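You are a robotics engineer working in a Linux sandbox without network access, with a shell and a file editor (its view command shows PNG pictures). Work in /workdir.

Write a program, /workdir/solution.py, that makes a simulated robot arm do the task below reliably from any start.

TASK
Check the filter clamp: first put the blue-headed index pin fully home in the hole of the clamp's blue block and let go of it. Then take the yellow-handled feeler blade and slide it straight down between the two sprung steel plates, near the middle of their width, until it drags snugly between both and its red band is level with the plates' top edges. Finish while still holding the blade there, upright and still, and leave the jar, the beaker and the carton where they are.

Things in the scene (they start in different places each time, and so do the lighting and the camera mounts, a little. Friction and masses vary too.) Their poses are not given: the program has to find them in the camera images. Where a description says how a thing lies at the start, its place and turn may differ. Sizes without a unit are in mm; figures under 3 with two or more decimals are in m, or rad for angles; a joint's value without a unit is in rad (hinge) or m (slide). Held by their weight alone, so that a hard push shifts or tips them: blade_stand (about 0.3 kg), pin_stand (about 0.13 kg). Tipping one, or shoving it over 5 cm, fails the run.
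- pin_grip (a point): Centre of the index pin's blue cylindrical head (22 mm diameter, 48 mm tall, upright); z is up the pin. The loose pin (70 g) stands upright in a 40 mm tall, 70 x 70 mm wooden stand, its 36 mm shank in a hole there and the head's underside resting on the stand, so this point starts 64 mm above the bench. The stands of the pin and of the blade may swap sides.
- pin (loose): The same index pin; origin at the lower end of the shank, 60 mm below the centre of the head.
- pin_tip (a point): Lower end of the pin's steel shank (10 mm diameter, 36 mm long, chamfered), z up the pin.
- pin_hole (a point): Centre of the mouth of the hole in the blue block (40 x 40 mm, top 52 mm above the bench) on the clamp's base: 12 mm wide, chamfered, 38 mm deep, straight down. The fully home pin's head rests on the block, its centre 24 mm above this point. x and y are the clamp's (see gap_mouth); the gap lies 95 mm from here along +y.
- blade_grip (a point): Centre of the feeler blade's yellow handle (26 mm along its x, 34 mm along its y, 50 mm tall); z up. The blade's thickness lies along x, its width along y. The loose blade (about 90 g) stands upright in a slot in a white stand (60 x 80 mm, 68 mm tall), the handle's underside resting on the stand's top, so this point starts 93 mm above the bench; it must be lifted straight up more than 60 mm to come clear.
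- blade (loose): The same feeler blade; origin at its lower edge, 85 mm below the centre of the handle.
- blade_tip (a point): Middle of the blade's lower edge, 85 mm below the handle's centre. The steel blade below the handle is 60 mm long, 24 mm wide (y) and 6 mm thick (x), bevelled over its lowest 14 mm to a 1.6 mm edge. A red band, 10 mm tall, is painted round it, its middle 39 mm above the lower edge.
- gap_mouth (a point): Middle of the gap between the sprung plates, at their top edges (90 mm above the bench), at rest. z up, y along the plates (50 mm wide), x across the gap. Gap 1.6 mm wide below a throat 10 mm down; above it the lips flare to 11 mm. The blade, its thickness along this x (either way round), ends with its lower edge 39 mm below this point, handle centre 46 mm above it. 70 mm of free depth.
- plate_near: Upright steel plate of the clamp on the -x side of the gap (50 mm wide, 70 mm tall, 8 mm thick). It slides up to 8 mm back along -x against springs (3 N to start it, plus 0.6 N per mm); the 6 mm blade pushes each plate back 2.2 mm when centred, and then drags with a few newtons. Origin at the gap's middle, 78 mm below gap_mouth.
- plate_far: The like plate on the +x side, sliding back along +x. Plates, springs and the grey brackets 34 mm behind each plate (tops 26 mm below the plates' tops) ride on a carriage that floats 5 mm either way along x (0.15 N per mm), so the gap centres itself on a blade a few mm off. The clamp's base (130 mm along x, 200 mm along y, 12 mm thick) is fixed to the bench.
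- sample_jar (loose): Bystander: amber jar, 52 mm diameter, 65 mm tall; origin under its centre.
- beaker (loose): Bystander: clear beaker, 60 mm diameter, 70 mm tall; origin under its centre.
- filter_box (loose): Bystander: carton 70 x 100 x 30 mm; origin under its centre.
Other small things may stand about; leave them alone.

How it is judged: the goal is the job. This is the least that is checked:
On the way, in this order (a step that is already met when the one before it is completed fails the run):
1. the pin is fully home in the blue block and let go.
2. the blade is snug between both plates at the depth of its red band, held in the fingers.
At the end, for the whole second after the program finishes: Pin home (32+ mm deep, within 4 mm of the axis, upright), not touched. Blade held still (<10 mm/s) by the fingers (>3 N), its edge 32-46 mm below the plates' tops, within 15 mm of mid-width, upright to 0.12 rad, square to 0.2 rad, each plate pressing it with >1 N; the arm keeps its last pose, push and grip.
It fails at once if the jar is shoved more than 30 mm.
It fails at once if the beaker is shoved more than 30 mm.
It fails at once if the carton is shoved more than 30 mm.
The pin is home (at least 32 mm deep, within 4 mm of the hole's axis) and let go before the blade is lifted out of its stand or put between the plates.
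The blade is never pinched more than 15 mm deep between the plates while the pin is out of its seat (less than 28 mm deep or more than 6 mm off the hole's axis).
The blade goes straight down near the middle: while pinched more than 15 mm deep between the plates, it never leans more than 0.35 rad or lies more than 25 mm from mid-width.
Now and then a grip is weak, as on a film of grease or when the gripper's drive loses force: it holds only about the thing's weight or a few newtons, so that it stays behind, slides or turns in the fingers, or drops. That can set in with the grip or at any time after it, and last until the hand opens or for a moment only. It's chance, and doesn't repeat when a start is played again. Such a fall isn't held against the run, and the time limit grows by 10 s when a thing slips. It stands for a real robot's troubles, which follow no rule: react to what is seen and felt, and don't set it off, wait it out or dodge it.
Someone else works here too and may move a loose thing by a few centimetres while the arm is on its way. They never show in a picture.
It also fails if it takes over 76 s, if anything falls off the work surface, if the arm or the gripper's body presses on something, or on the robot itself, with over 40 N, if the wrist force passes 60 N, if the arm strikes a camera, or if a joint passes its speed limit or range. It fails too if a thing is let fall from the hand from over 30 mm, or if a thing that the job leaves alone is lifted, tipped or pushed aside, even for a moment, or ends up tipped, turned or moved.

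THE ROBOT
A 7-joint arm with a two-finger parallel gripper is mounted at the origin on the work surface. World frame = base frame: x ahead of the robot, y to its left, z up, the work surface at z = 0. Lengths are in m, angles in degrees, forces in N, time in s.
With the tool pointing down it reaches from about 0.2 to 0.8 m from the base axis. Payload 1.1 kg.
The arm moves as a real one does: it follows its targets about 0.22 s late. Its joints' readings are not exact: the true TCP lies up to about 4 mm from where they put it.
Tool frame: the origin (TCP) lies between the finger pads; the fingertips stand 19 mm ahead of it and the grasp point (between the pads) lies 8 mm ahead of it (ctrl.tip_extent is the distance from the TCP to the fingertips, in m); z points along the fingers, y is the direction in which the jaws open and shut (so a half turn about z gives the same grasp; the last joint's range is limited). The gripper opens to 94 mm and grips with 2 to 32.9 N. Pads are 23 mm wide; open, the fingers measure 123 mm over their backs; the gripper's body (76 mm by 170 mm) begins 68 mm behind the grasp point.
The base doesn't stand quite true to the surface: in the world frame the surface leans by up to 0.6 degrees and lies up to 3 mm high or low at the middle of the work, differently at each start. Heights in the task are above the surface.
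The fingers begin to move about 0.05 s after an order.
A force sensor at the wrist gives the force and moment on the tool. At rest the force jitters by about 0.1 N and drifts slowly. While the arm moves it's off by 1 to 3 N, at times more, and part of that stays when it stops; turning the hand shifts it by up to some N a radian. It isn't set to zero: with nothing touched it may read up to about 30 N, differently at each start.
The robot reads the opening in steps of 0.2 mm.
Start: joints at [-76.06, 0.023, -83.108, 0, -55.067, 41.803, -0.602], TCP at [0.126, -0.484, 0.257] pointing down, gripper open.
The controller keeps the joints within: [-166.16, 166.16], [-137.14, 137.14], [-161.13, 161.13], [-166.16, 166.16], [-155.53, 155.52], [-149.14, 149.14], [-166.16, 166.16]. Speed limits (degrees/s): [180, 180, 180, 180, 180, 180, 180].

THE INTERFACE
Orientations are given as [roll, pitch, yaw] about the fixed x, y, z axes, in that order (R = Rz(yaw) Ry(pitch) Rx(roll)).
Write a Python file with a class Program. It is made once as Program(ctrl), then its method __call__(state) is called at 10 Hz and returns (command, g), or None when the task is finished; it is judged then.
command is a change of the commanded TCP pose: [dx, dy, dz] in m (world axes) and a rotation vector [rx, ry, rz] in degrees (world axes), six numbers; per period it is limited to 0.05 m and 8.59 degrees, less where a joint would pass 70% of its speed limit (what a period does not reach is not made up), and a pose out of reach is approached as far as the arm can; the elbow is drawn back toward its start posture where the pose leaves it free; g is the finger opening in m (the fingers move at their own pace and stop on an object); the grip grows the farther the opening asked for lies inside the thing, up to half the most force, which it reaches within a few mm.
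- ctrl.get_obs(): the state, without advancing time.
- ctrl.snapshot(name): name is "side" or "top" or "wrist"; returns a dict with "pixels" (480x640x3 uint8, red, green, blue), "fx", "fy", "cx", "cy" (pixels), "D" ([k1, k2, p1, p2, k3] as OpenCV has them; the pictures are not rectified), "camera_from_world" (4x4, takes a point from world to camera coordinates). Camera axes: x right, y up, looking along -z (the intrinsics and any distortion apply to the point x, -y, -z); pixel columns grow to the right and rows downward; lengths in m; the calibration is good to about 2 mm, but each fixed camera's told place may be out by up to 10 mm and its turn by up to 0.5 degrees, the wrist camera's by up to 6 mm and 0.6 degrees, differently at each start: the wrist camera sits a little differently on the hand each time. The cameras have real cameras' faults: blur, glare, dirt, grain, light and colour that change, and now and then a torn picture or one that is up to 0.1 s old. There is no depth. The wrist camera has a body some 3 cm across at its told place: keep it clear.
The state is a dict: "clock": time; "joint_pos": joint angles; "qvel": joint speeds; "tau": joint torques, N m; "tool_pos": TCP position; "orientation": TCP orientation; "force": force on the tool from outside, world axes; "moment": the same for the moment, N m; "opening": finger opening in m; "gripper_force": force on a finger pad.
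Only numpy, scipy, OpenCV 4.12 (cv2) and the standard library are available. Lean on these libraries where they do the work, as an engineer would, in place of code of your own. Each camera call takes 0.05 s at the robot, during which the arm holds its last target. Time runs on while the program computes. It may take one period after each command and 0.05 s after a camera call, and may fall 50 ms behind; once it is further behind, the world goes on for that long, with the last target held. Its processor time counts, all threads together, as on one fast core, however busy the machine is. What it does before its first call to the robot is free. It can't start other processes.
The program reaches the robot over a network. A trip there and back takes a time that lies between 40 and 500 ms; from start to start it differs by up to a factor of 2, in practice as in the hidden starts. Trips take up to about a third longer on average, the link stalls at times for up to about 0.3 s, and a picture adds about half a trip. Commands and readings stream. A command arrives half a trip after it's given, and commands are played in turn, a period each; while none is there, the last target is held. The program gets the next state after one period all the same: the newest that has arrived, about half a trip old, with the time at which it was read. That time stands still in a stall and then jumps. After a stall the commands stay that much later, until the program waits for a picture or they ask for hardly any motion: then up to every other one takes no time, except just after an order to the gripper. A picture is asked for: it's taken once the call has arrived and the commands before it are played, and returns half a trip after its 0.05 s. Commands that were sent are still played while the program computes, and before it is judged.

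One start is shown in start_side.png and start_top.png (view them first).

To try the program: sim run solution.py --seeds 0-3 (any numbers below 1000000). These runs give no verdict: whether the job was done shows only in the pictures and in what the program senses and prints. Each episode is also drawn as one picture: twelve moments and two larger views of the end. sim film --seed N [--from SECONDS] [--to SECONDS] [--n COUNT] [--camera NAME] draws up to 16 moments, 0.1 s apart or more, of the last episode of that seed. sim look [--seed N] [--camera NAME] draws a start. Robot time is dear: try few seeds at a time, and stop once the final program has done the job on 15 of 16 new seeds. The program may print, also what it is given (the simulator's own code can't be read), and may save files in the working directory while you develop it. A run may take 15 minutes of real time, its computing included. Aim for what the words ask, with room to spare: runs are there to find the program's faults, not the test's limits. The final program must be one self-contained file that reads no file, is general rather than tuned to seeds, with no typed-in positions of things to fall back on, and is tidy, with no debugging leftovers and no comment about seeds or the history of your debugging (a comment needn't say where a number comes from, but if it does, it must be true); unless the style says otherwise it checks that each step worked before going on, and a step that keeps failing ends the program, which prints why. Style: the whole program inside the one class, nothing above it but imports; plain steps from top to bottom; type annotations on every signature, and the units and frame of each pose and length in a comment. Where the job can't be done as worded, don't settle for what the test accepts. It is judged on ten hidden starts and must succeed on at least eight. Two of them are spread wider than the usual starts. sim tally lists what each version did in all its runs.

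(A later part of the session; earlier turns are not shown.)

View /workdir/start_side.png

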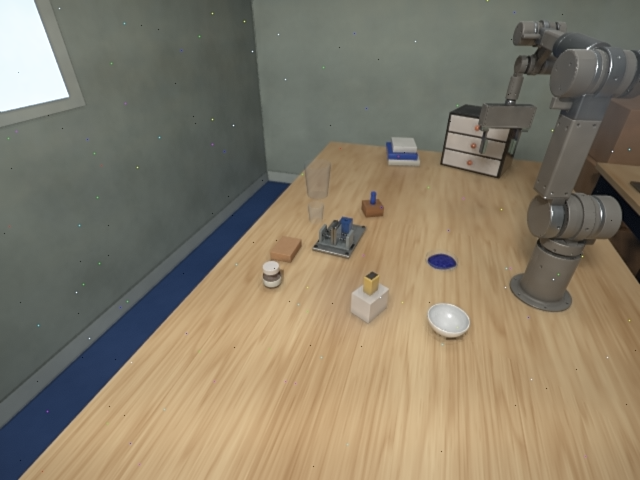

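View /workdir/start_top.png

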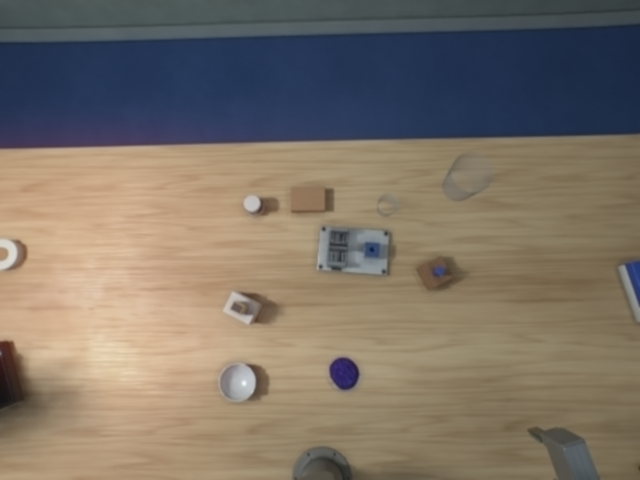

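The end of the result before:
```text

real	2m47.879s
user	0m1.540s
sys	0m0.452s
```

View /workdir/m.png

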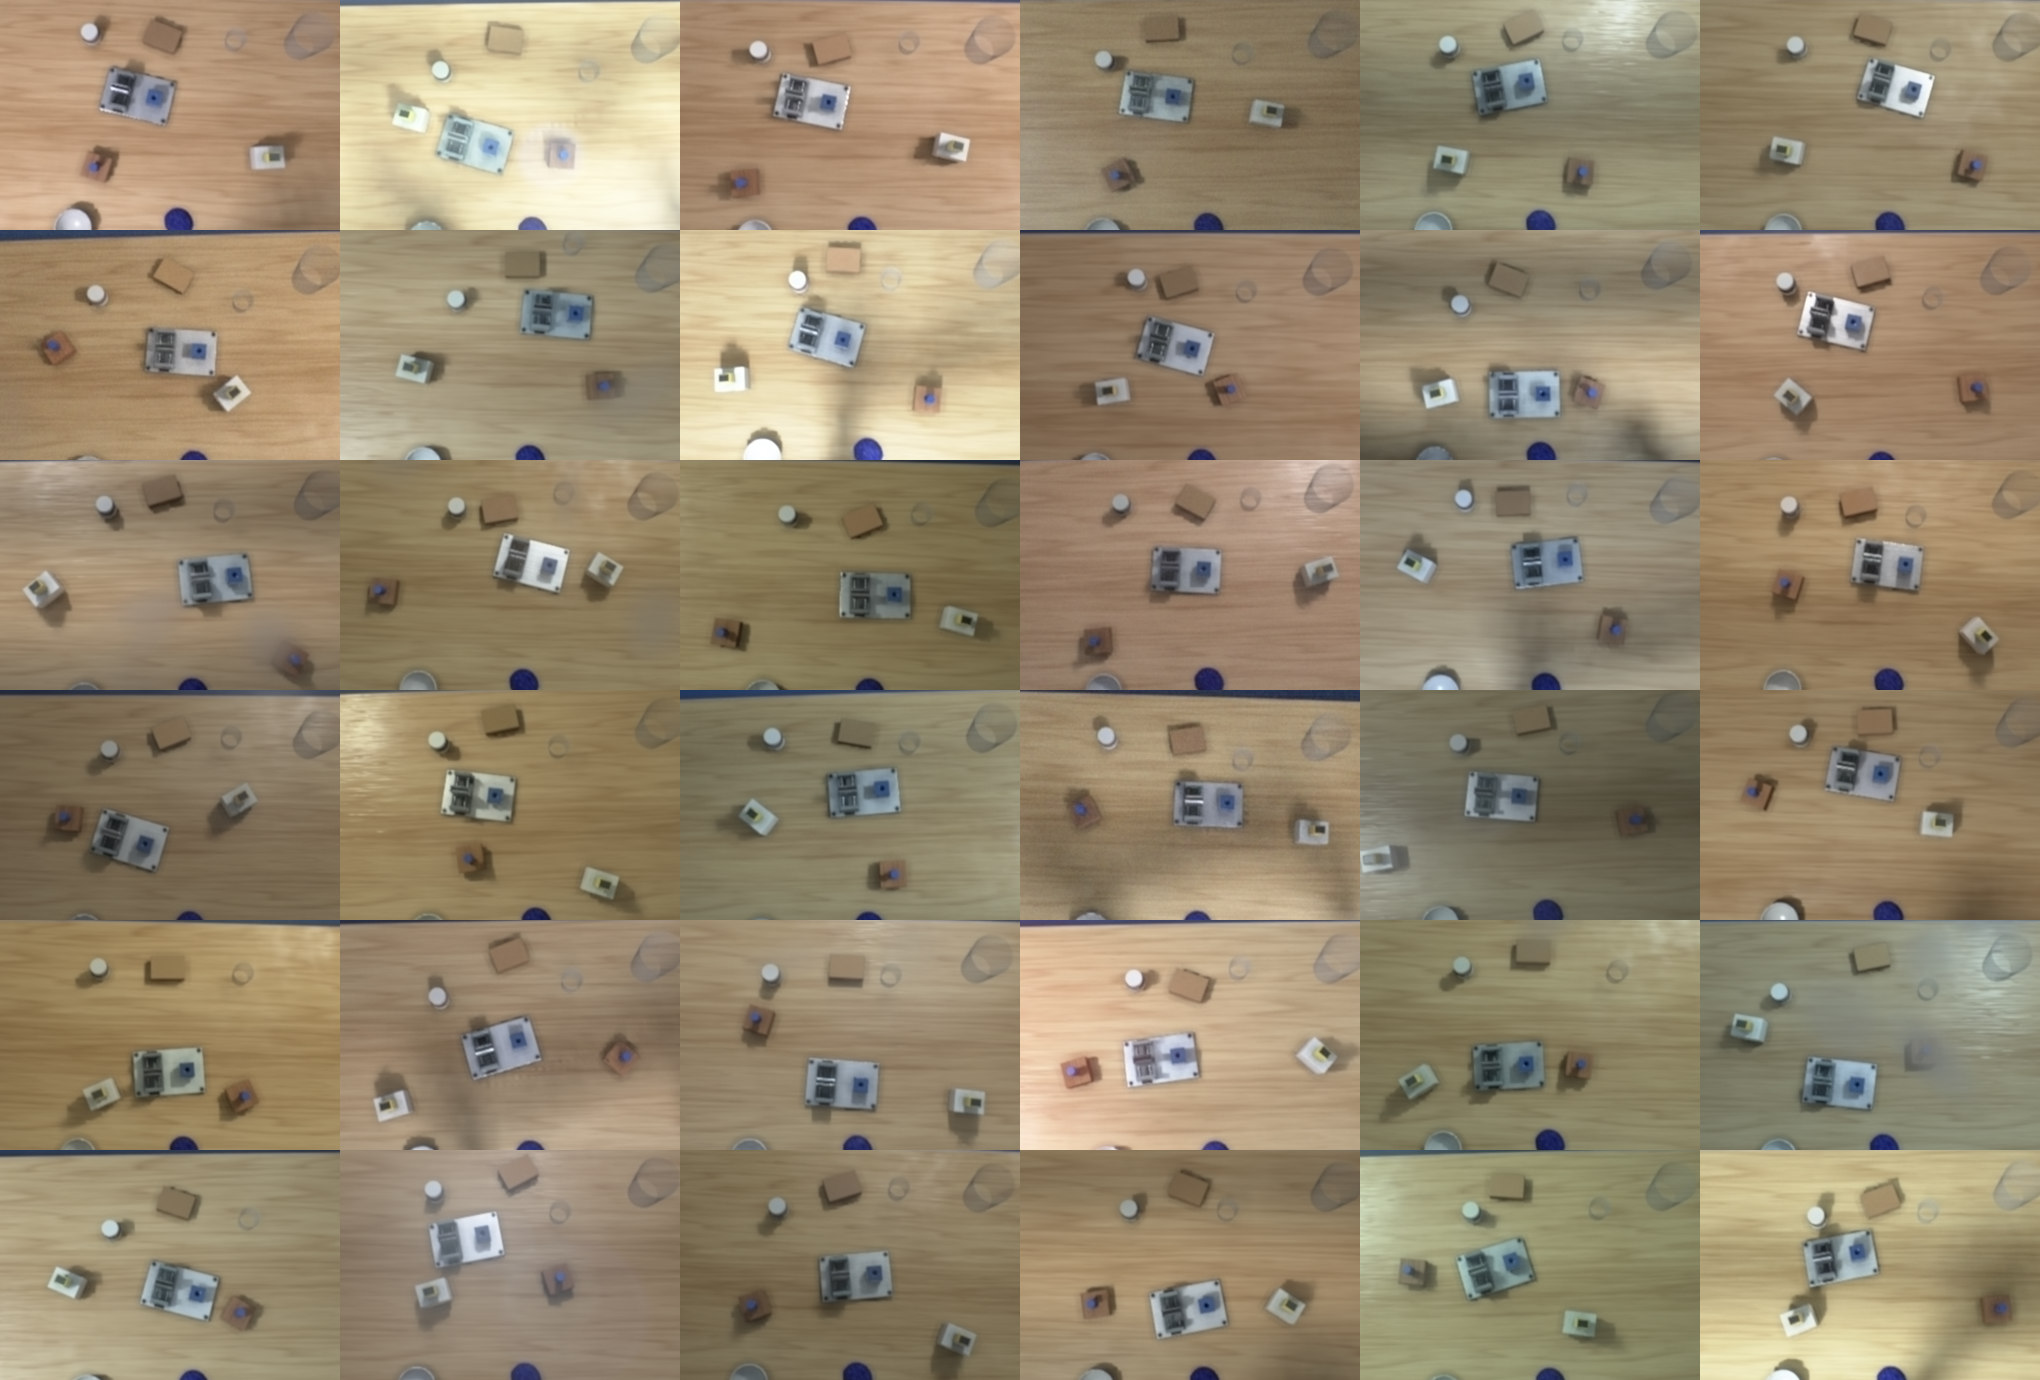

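```bash
cd /workdir; cat > feat.py <<'E'
import cv2,numpy as np
def feat(im):
    small=cv2.resize(im,(80,60),interpolation=cv2.INTER_AREA)
    b=cv2.resize(cv2.medianBlur(small,15),(640,480))
    d=np.log(im.astype(np.float32)+8)-np.log(b.astype(np.float32)+8)
    r,g,bl=cv2.split(d)
    return bl-r, g-(r+bl)/2, (r+g+bl)/3
rows=[]
for s in (11,18,22,32,39,41,34,24):
    im=cv2.imread(f'top/{s}.png')[...,::-1].copy()
    f=feat(im)
    c=lambda a:a[140:370,140:500]
    rows.append(np.hstack([c(im)[...,::-1]]+[cv2.cvtColor(np.clip(128+k*c(x),0,255).astype(np.uint8),cv2.COLOR_GRAY2BGR) for x,k in zip(f,(110,500,150))]))
cv2.imwrite('m.png',np.vstack(rows))
E
python3 feat.py
```

View /workdir/m.png

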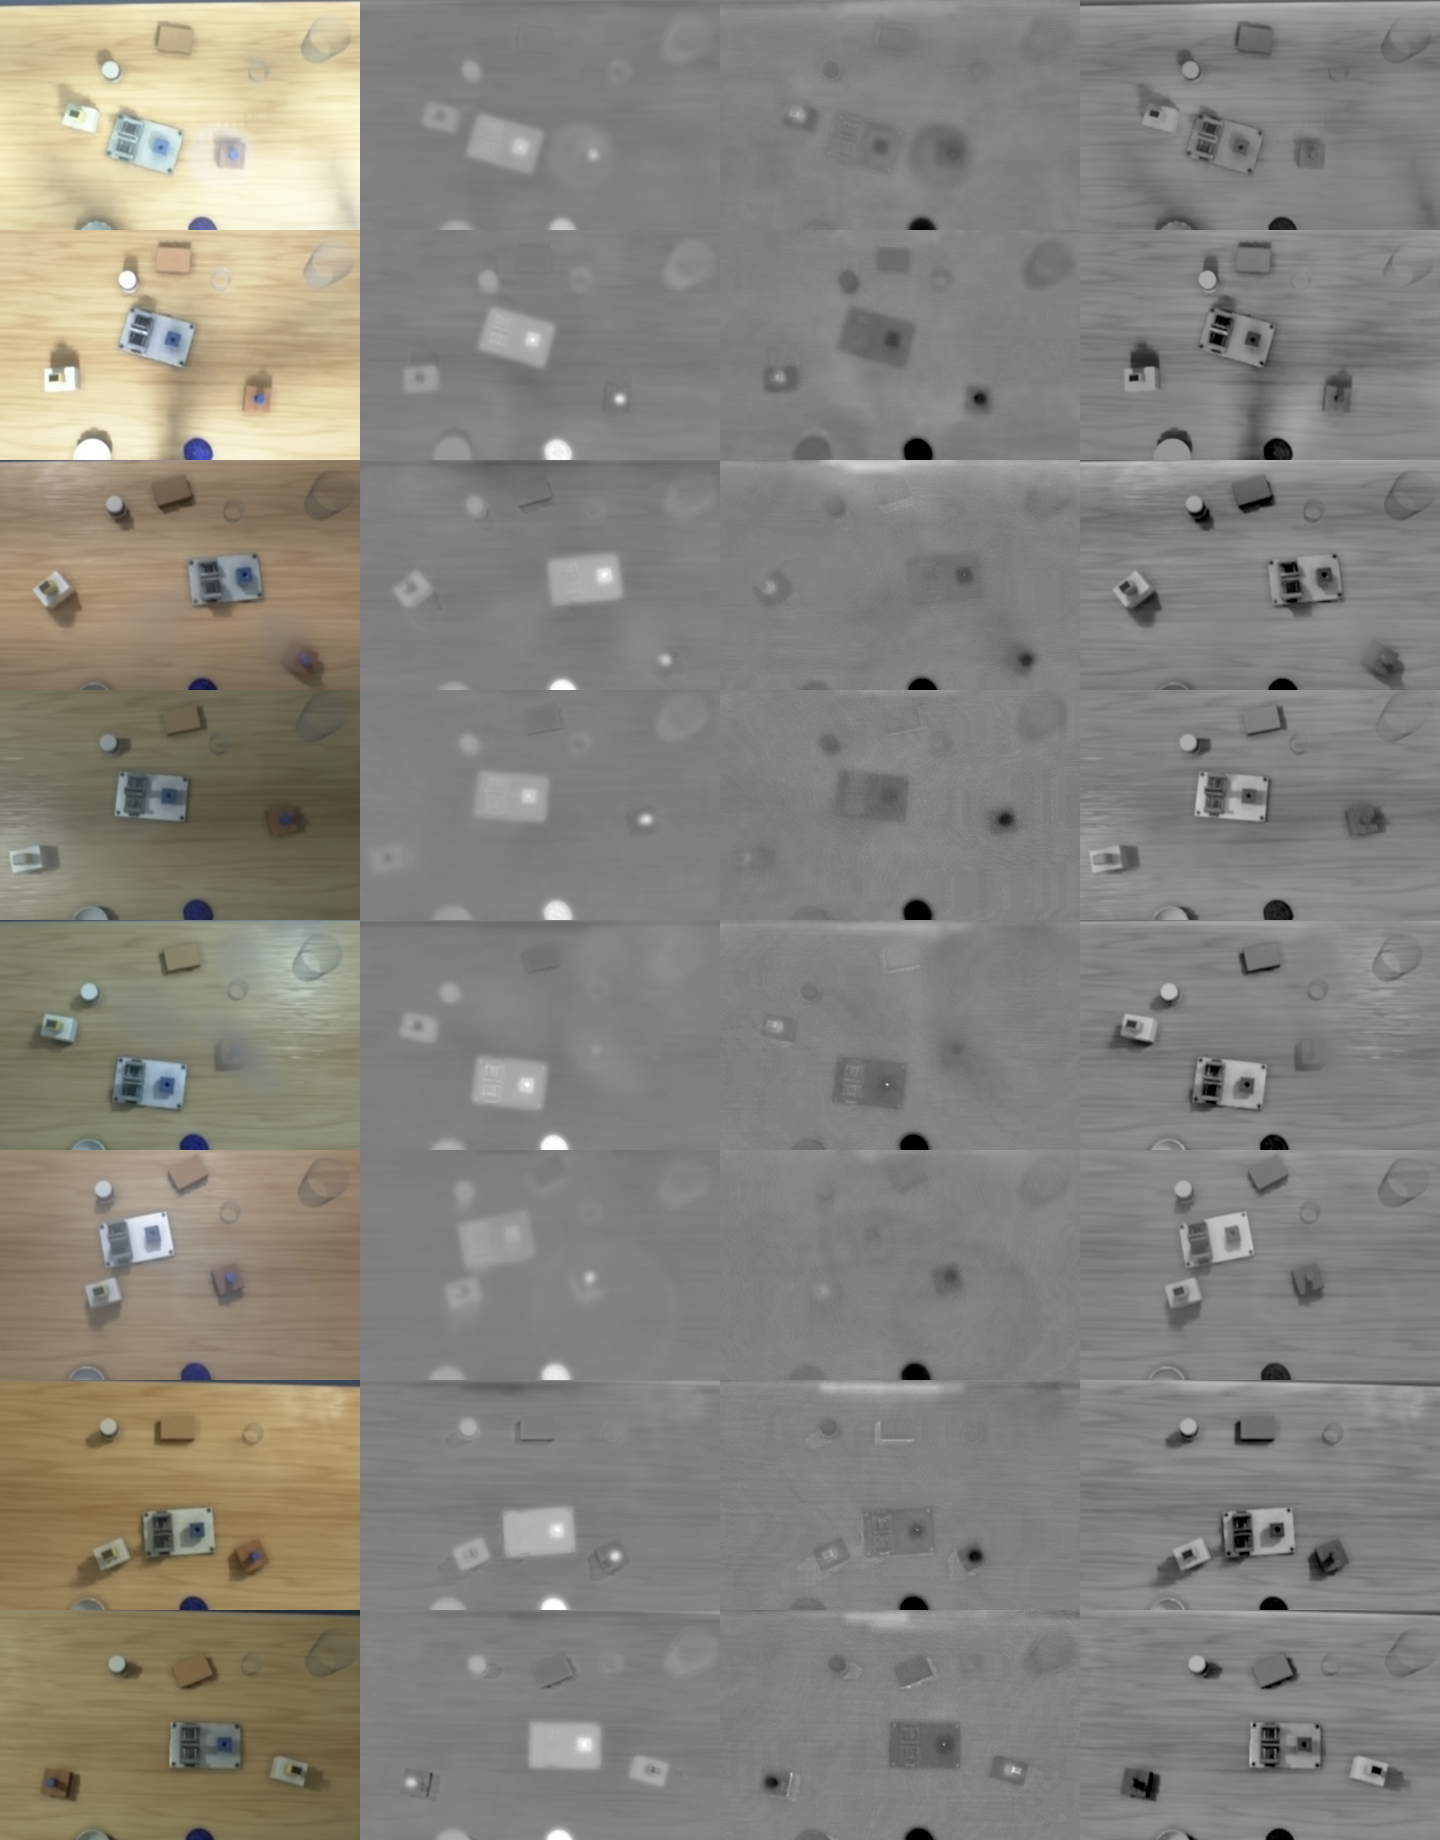

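```bash
cd /workdir; cat > coarse.py <<'E'
import numpy as np, cv2
def project(pic,P):
    T=pic['camera_from_world']; c=P@T[:3,:3].T+T[:3,3]
    x=c[...,0]/-c[...,2]; y=c[...,1]/c[...,2]; r=x*x+y*y; D=pic['D']; k=1+r*(D[0]+r*(D[1]+r*D[4]))
    return np.stack([pic['fx']*x*k+pic['cx'],pic['fy']*y*k+pic['cy']],-1)
def blue(pic):
    L=np.log(cv2.GaussianBlur(pic['pixels'].astype(np.float32),(0,0),0.8)+8); return L[...,2]-L[...,0]
def tmpl(kind,yaw,c):
    half={'clamp':.13,'pin':.04,'blade':.055}[kind]; n=int(half/c); a=np.arange(-n,n+1)*c
    X,Y=np.meshgrid(a,a,indexing='ij'); x=X*np.cos(yaw)+Y*np.sin(yaw); y=-X*np.sin(yaw)+Y*np.cos(yaw)
    box=lambda w,l,y0=0:((abs(x)<w/2)&(abs(y-y0)<l/2))*1.
    t={'clamp':box(.13,.2)+box(.04,.04,-.045),'pin':(np.hypot(x,y)<.013)*1.,'blade':box(.06,.08)-1.2*box(.028,.036)}[kind]
    return cv2.GaussianBlur(t.astype(np.float32),(0,0),.003/c)
def search(pic,kind,c,avoid=None):
    z={'clamp':.02,'pin':.08,'blade':.07}[kind]
    X,Y=np.meshgrid(np.arange(.15,.92,c),np.arange(-.55,.55,c),indexing='ij')
    uv=project(pic,np.dstack([X,Y,X*0+z])).astype(np.float32)
    o=cv2.remap(blue(pic),uv,None,cv2.INTER_LINEAR,borderMode=cv2.BORDER_REPLICATE)
    yaws=np.radians({'clamp':np.arange(-180,180,10),'pin':[0],'blade':np.arange(-90,90,20)}[kind])
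    S=[]
    for a in yaws:
        t=tmpl(kind,a,c); n=len(t)//2
        S.append(np.pad(cv2.matchTemplate(o,t,cv2.TM_CCOEFF_NORMED),n))
    S=np.array(S); s=S.max(0)
    if avoid is not None: s[np.hypot(X-avoid[0],Y-avoid[1])<.08]=0
    i=np.unravel_index(s.argmax(),s.shape); r=(X[i],Y[i],np.degrees(yaws[S[:,i[0],i[1]].argmax()]),s[i])
    s[np.hypot(X-X[i],Y-Y[i])<.08]=0
    return np.array(r+(s.max(),))
if __name__=='__main__':
    import pickle,time
    np.set_printoptions(precision=2,suppress=True)
    pic=pickle.load(open('d/probe.pkl','rb'))[0][1]
    for s in range(10,46):
        pic['pixels']=cv2.imread(f'top/{s}.png')[...,::-1]
        t=time.process_time();c=search(pic,'clamp',.005); print(s,c,search(pic,'pin',.003,c),search(pic,'blade',.003,c),round(time.process_time()-t,2))
E
python3 coarse.py
```

```text
10 [  0.66   0.09 -10.     0.96   0.65] [0.45 0.2  0.   0.95 0.63] [ 0.47 -0.27 10.    0.79  0.68] 0.12
11 [  0.52   0.1  -20.     0.96   0.68] [ 0.48 -0.15  0.    0.93  0.6 ] [  0.59   0.27 -10.     0.82   0.74] 0.12
12 [  0.64   0.1  -10.     0.97   0.69] [0.41 0.29 0.   0.94 0.57] [  0.5   -0.28 -10.     0.83   0.72] 0.12
13 [  0.66   0.09 -10.     0.96   0.68] [0.43 0.19 0.   0.96 0.63] [  0.59  -0.22 -10.     0.83   0.7 ] 0.11
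14 [ 0.68  0.05 10.    0.96  0.71] [ 0.43 -0.14  0.    0.96  0.6 ] [  0.47   0.21 -10.     0.85   0.63] 0.12
15 [  0.68  -0.08 -20.     0.96   0.68] [ 0.45 -0.29  0.    0.96  0.62] [  0.5    0.22 -10.     0.85   0.7 ] 0.12
16 [  0.58  -0.04 -10.     0.94   0.68] [0.59 0.31 0.   0.91 0.68] [ 0.45 -0.17 30.    0.82  0.73] 0.12
17 [  0.69  -0.14 -10.     0.96   0.66] [ 0.47 -0.26  0.    0.9   0.6 ] [  0.53   0.25 -10.     0.82   0.63] 0.12
18 [  0.62   0.06 -20.     0.97   0.67] [ 0.44 -0.22  0.    0.97  0.58] [ 0.5   0.32 10.    0.78  0.75] 0.13
19 [  0.6    0.04 -20.     0.97   0.73] [ 0.47 -0.11  0.    0.95  0.58] [ 0.47  0.21 10.    0.86  0.7 ] 0.12
20 [0.46 0.01 0.   0.95 0.69] [ 0.46 -0.17  0.    0.95  0.65] [ 0.46  0.24 10.    0.83  0.77] 0.12
21 [  0.67   0.09 -10.     0.95   0.68] [ 0.47 -0.29  0.    0.94  0.63] [  0.45   0.2  -50.     0.84   0.66] 0.12
22 [ 0.58 -0.14 10.    0.94  0.66] [ 0.35 -0.33  0.    0.9   0.61] [ 0.56  0.34 50.    0.82  0.68] 0.11
23 [  0.63  -0.07 -20.     0.94   0.78] [0.55 0.35 0.   0.91 0.63] [  0.6   -0.27 -30.     0.85   0.61] 0.11
24 [ 0.54 -0.08  0.    0.96  0.68] [0.44 0.34 0.   0.92 0.63] [  0.46  -0.3  -10.     0.82   0.69] 0.12
25 [0.61 0.   0.   0.96 0.66] [0.41 0.25 0.   0.94 0.64] [ 0.59 -0.37 10.    0.85  0.62] 0.11
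26 [ 0.63 -0.06 10.    0.96  0.71] [ 0.44 -0.23  0.    0.95  0.57] [  0.62   0.31 -30.     0.83   0.74] 0.12
27 [  0.63  -0.06 -10.     0.97   0.68] [0.57 0.22 0.   0.94 0.61] [  0.42  -0.3  -50.     0.84   0.62] 0.12
28 [  0.5    0.11 -20.     0.98   0.67] [0.56 0.28 0.   0.94 0.63] [ 0.6  -0.2  30.    0.85  0.65] 0.12
29 [  0.63   0.08 -10.     0.96   0.69] [0.45 0.11 0.   0.95 0.62] [  0.38  -0.24 -10.     0.83   0.68] 0.13
30 [ 0.63 -0.05 10.    0.95  0.68] [ 0.4  -0.12  0.    0.96  0.59] [  0.56   0.25 -30.     0.81   0.7 ] 0.13
31 [ 0.6  -0.06  0.    0.95  0.69] [0.58 0.29 0.   0.91 0.63] [  0.51  -0.34 -10.     0.83   0.74] 0.12
32 [  0.63   0.08 -10.     0.94   0.74] [ 0.54 -0.29  0.    0.92  0.63] [ 0.45  0.41 10.    0.87  0.72] 0.14
33 [  0.69   0.01 -10.     0.96   0.64] [0.63 0.31 0.   0.92 0.59] [  0.53  -0.19 -10.     0.83   0.7 ] 0.14
34 [ 0.49 -0.    0.    0.97  0.6 ] [ 0.42 -0.2   0.    0.95  0.63] [ 0.43  0.18 30.    0.86  0.61] 0.13
35 [ 0.56  0.02 20.    0.96  0.68] [ 0.52 -0.32  0.    0.95  0.61] [ 0.41  0.31 10.    0.85  0.76] 0.11
36 [  0.46   0.02 -10.     0.96   0.69] [0.64 0.25 0.   0.94 0.61] [  0.4   -0.32 -10.     0.87   0.67] 0.11
37 [ 0.53  0.08 10.    0.97  0.64] [0.5  0.31 0.   0.87 0.62] [  0.53  -0.35 -50.     0.73   0.65] 0.1
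38 [0.51 0.06 0.   0.96 0.67] [ 0.51 -0.14  0.    0.95  0.63] [ 0.47  0.3  30.    0.84  0.62] 0.08
39 [  0.46   0.08 -10.     0.96   0.72] [ 0.54 -0.16  0.    0.91  0.6 ] [  0.62   0.33 -10.     0.81   0.62] 0.11
40 [  0.53  -0.03 -20.     0.96   0.68] [ 0.46 -0.19  0.    0.95  0.62] [  0.55   0.28 -30.     0.82   0.69] 0.11
41 [ 0.67  0.12 10.    0.92  0.69] [ 0.55 -0.14  0.    0.91  0.55] [ 0.52  0.2  10.    0.77  0.64] 0.11
42 [ 0.57 -0.02 10.    0.95  0.7 ] [0.48 0.26 0.   0.93 0.61] [  0.38  -0.29 -30.     0.86   0.66] 0.11
43 [ 0.47  0.   10.    0.96  0.7 ] [0.49 0.26 0.   0.93 0.69] [  0.47  -0.26 -30.     0.84   0.66] 0.11
44 [ 0.59  0.09 20.    0.96  0.69] [0.58 0.33 0.   0.92 0.57] [  0.43  -0.14 -10.     0.86   0.71] 0.12
45 [ 0.62  0.08 10.    0.95  0.68] [ 0.46 -0.36  0.    0.93  0.59] [ 0.44  0.19 30.    0.84  0.71] 0.12
```

```bash
cd /workdir; sed '/^if __name__/,$d' coarse.py > probe2.py; cat >> probe2.py <<'E'
import pickle,time,os
from scipy.spatial.transform import Rotation as R
np.set_printoptions(precision=4,suppress=True,linewidth=160)
class Program:
    def __init__(s,ctrl):
        s.c=ctrl; s.g=s.run(); s.log=[]; s.states=[]
    def __call__(s,st):
        s.st=st; s.states.append(st)
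        return next(s.g,None)
    def snap(s,n):
        a=s.c.snapshot(n); o=s.c.get_obs(); s.log.append((n,a,o)); return a
    def go(s,p,yaw,g=0.06):
        d=np.array(p)-s.p; n=int(max(4,np.linalg.norm(d)/.025,abs(yaw-s.yaw)/5.3))+1
        u=np.linspace(0,1,n+1); u=np.diff(u*u*(3-2*u))
        for k in list(u)+[0]*6:
            yield (np.r_[d,0,0,yaw-s.yaw]*k,g)
        print(s.st['clock'],p,s.st['tool_pos']-p,s.st['orientation'],yaw)
        s.p=np.array(p);s.yaw=yaw
    def run(s):
        s.p=np.array(s.st['tool_pos']); s.yaw=s.st['orientation'][2]
        top=s.snap('top'); s.snap('side')
        c=search(top,'clamp',.005); p=search(top,'pin',.003,c); b=search(top,'blade',.003,c)
        print(c,p,b)
        a=np.radians(c[2]); h=c[:2]+.045*np.array([np.sin(a),-np.cos(a)])
        def view(xy,z,yaw,back):
            a=np.radians(yaw); yield from s.go(np.r_[xy[:2]+back*np.array([np.cos(a),np.sin(a)]),z],yaw); s.snap('wrist')
        yield from view(h,.22,120+c[2],.04)
        yield from view(h,.22,240+c[2],.04)
        yield from view(h,.17,180+c[2],.04)
        yield from view(p,.17,180+c[2],.04)
        yield from view(p,.135,180+c[2],.035)
        yield from view(p,.17,180+c[2],.035)
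        yield from view(b,.2,180+b[2],.04)
        yield from view(b,.165,180+b[2],.035)
        pickle.dump((s.log,s.states,(c,p,b)),open('d/w_%.3f_%.3f.pkl'%(c[0],c[1]),'wb'))
E
sim run probe2.py --seeds 39-41; ls d; python3 - <<'E'
import pickle,glob,cv2,numpy as np
rows=[]
for f in sorted(glob.glob('d/w_*')):
    L=pickle.load(open(f,'rb'))[0]
    ims=[a['pixels'][:310,:,::-1] for n,a,o in L[1:]]
    ims[0]=L[1][1]['pixels'][100:410,:,::-1]
    rows+=[np.hstack(ims[i:i+3]) for i in (0,3,6)]
cv2.imwrite('m.png',np.vstack(rows[:6]));cv2.imwrite('m2.png',np.vstack(rows[6:]))
E
```

View /workdir/m.png

View /workdir/m2.png

```text
seed 39: ran (19.92 s, 0.07 s of it while the program computed)
  peaks (forces smoothed over 0.04 s; joint_speed as a share of its limit): {'wrist_N': 0.81, 'joint_speed': 0.46}
  printed:
    [  0.46     0.055  -10.       0.9636   0.7201] [ 0.546  -0.184   0.      0.9133  0.5968] [  0.615    0.308  -10.       0.8069   0.6315]
    3.75 [0.4385 0.0483 0.22  ] [-0.0009 -0.001   0.0008] [-179.9862   -0.0096  110.0013] 110.0
    6.9917 [ 0.4265 -0.02    0.22  ] [0.0013 0.0009 0.0011] [-179.9741    0.0259 -129.9823] 230.0
    9.1 [0.4128 0.0176 0.17  ] [-0.0014 -0.0043  0.001 ] [-179.9578   -0.2498  170.2645] 170.0
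    10.9417 [ 0.5066 -0.1771  0.17  ] [-0.0006  0.0016  0.001 ] [-179.9981    0.0419  170.058 ] 170.0
    12.3667 [ 0.5115 -0.1779  0.135 ] [-0.     -0.0012  0.0016] [179.9998   0.0321 169.9414] 170.0
    13.7917 [ 0.5115 -0.1779  0.17  ] [-0.     -0.0005 -0.0002] [179.9899  -0.0248 169.9837] 170.0
    16.775 [0.5756 0.3149 0.2   ] [-0.0006 -0.0013  0.0013] [-179.9972   -0.0129  170.0009] 170.0
    18.2083 [0.5805 0.3141 0.165 ] [-0.0011  0.0021  0.0016] [179.9757   0.0229 170.2212] 170.0
seed 40: ran (18.67 s, 0.06 s of it while the program computed)
  peaks (forces smoothed over 0.04 s; joint_speed as a share of its limit): {'wrist_N': 0.88, 'joint_speed': 0.46}
  printed:
    [  0.525   -0.035  -10.       0.9626   0.6807] [ 0.459  -0.193   0.      0.9505  0.6296] [  0.546    0.272  -30.       0.8199   0.6804]
    3.475 [ 0.5035 -0.0417  0.22  ] [-0.0005 -0.0007  0.001 ] [179.9995  -0.0054 109.9932] 110.0
    6.6333 [ 0.4915 -0.11    0.22  ] [0.0018 0.0004 0.0008] [ 179.9969    0.0041 -129.9836] 230.0
    8.7 [ 0.4778 -0.0724  0.17  ] [-0.0008 -0.002   0.0009] [179.9958  -0.0932 169.9676] 170.0
    10.15 [ 0.4196 -0.1861  0.17  ] [0.0012 0.0008 0.0009] [-179.9892    0.0602  170.0605] 170.0
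    11.5 [ 0.4245 -0.1869  0.135 ] [-0.0004 -0.0015  0.0013] [-180.        0.0186  169.8676] 170.0
    12.8583 [ 0.4245 -0.1869  0.17  ] [ 0.     -0.0003  0.0002] [179.9877  -0.0271 170.0066] 170.0
    15.6917 [0.5114 0.292  0.2   ] [-0.0004 -0.0011  0.0013] [179.9975  -0.0049 150.0125] 150.0
    17.05 [0.5157 0.2895 0.165 ] [-0.0002  0.0004  0.0015] [179.9699   0.0122 150.0606] 150.0
seed 41: ran (19.97 s, 0.08 s of it while the program computed)
  peaks (forces smoothed over 0.04 s; joint_speed as a share of its limit): {'wrist_N': 1.09, 'joint_speed': 0.45}
  printed:
    [ 0.65    0.105  10.      0.9175  0.6808] [ 0.534  -0.148   0.      0.9174  0.5548] [ 0.495   0.188  10.      0.7709  0.6344]
    4.2833 [0.6321 0.0913 0.22  ] [-0.0025 -0.0025  0.0012] [-179.9944   -0.0103  129.9287] 130.0
    7.525 [0.6441 0.0231 0.22  ] [-0.      0.0014  0.0008] [ 179.998     0.004  -109.9855] 250.0
    9.6417 [0.6184 0.0537 0.17  ] [ 0.0017 -0.0034  0.0003] [ 179.9924   -0.0243 -170.0065] 190.0
    11.575 [ 0.4946 -0.1549  0.17  ] [0.0014 0.0021 0.0009] [ 179.9994    0.0086 -169.9364] 190.0
    13.0583 [ 0.4995 -0.1541  0.135 ] [-0.0007 -0.0026  0.0016] [ 179.9995    0.0099 -170.2352] 190.0
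    14.4917 [ 0.4995 -0.1541  0.17  ] [ 0.     -0.0003 -0.0002] [ 179.9837   -0.0203 -169.9984] 190.0
    16.8333 [0.4556 0.1811 0.2   ] [-0.0006 -0.0014  0.001 ] [ 179.9982   -0.0182 -169.9848] 190.0
    18.2417 [0.4605 0.1819 0.165 ] [-0.0002  0.0005  0.0016] [ 179.9907    0.0229 -169.9218] 190.0
seed 39 drawn, picture: /workdir/pics/film_4_39.png
seed 40 drawn, picture: /workdir/pics/film_4_40.png
seed 41 drawn, picture: /workdir/pics/film_4_41.png
3 run
p_01.png
p_02.png
p_03.png
p_04.png
p_05.png
p_06.png
p_07.png
p_08.png
p_09.png
probe.pkl
w_0.460_0.055.pkl
w_0.525_-0.035.pkl
w_0.650_0.105.pkl
```

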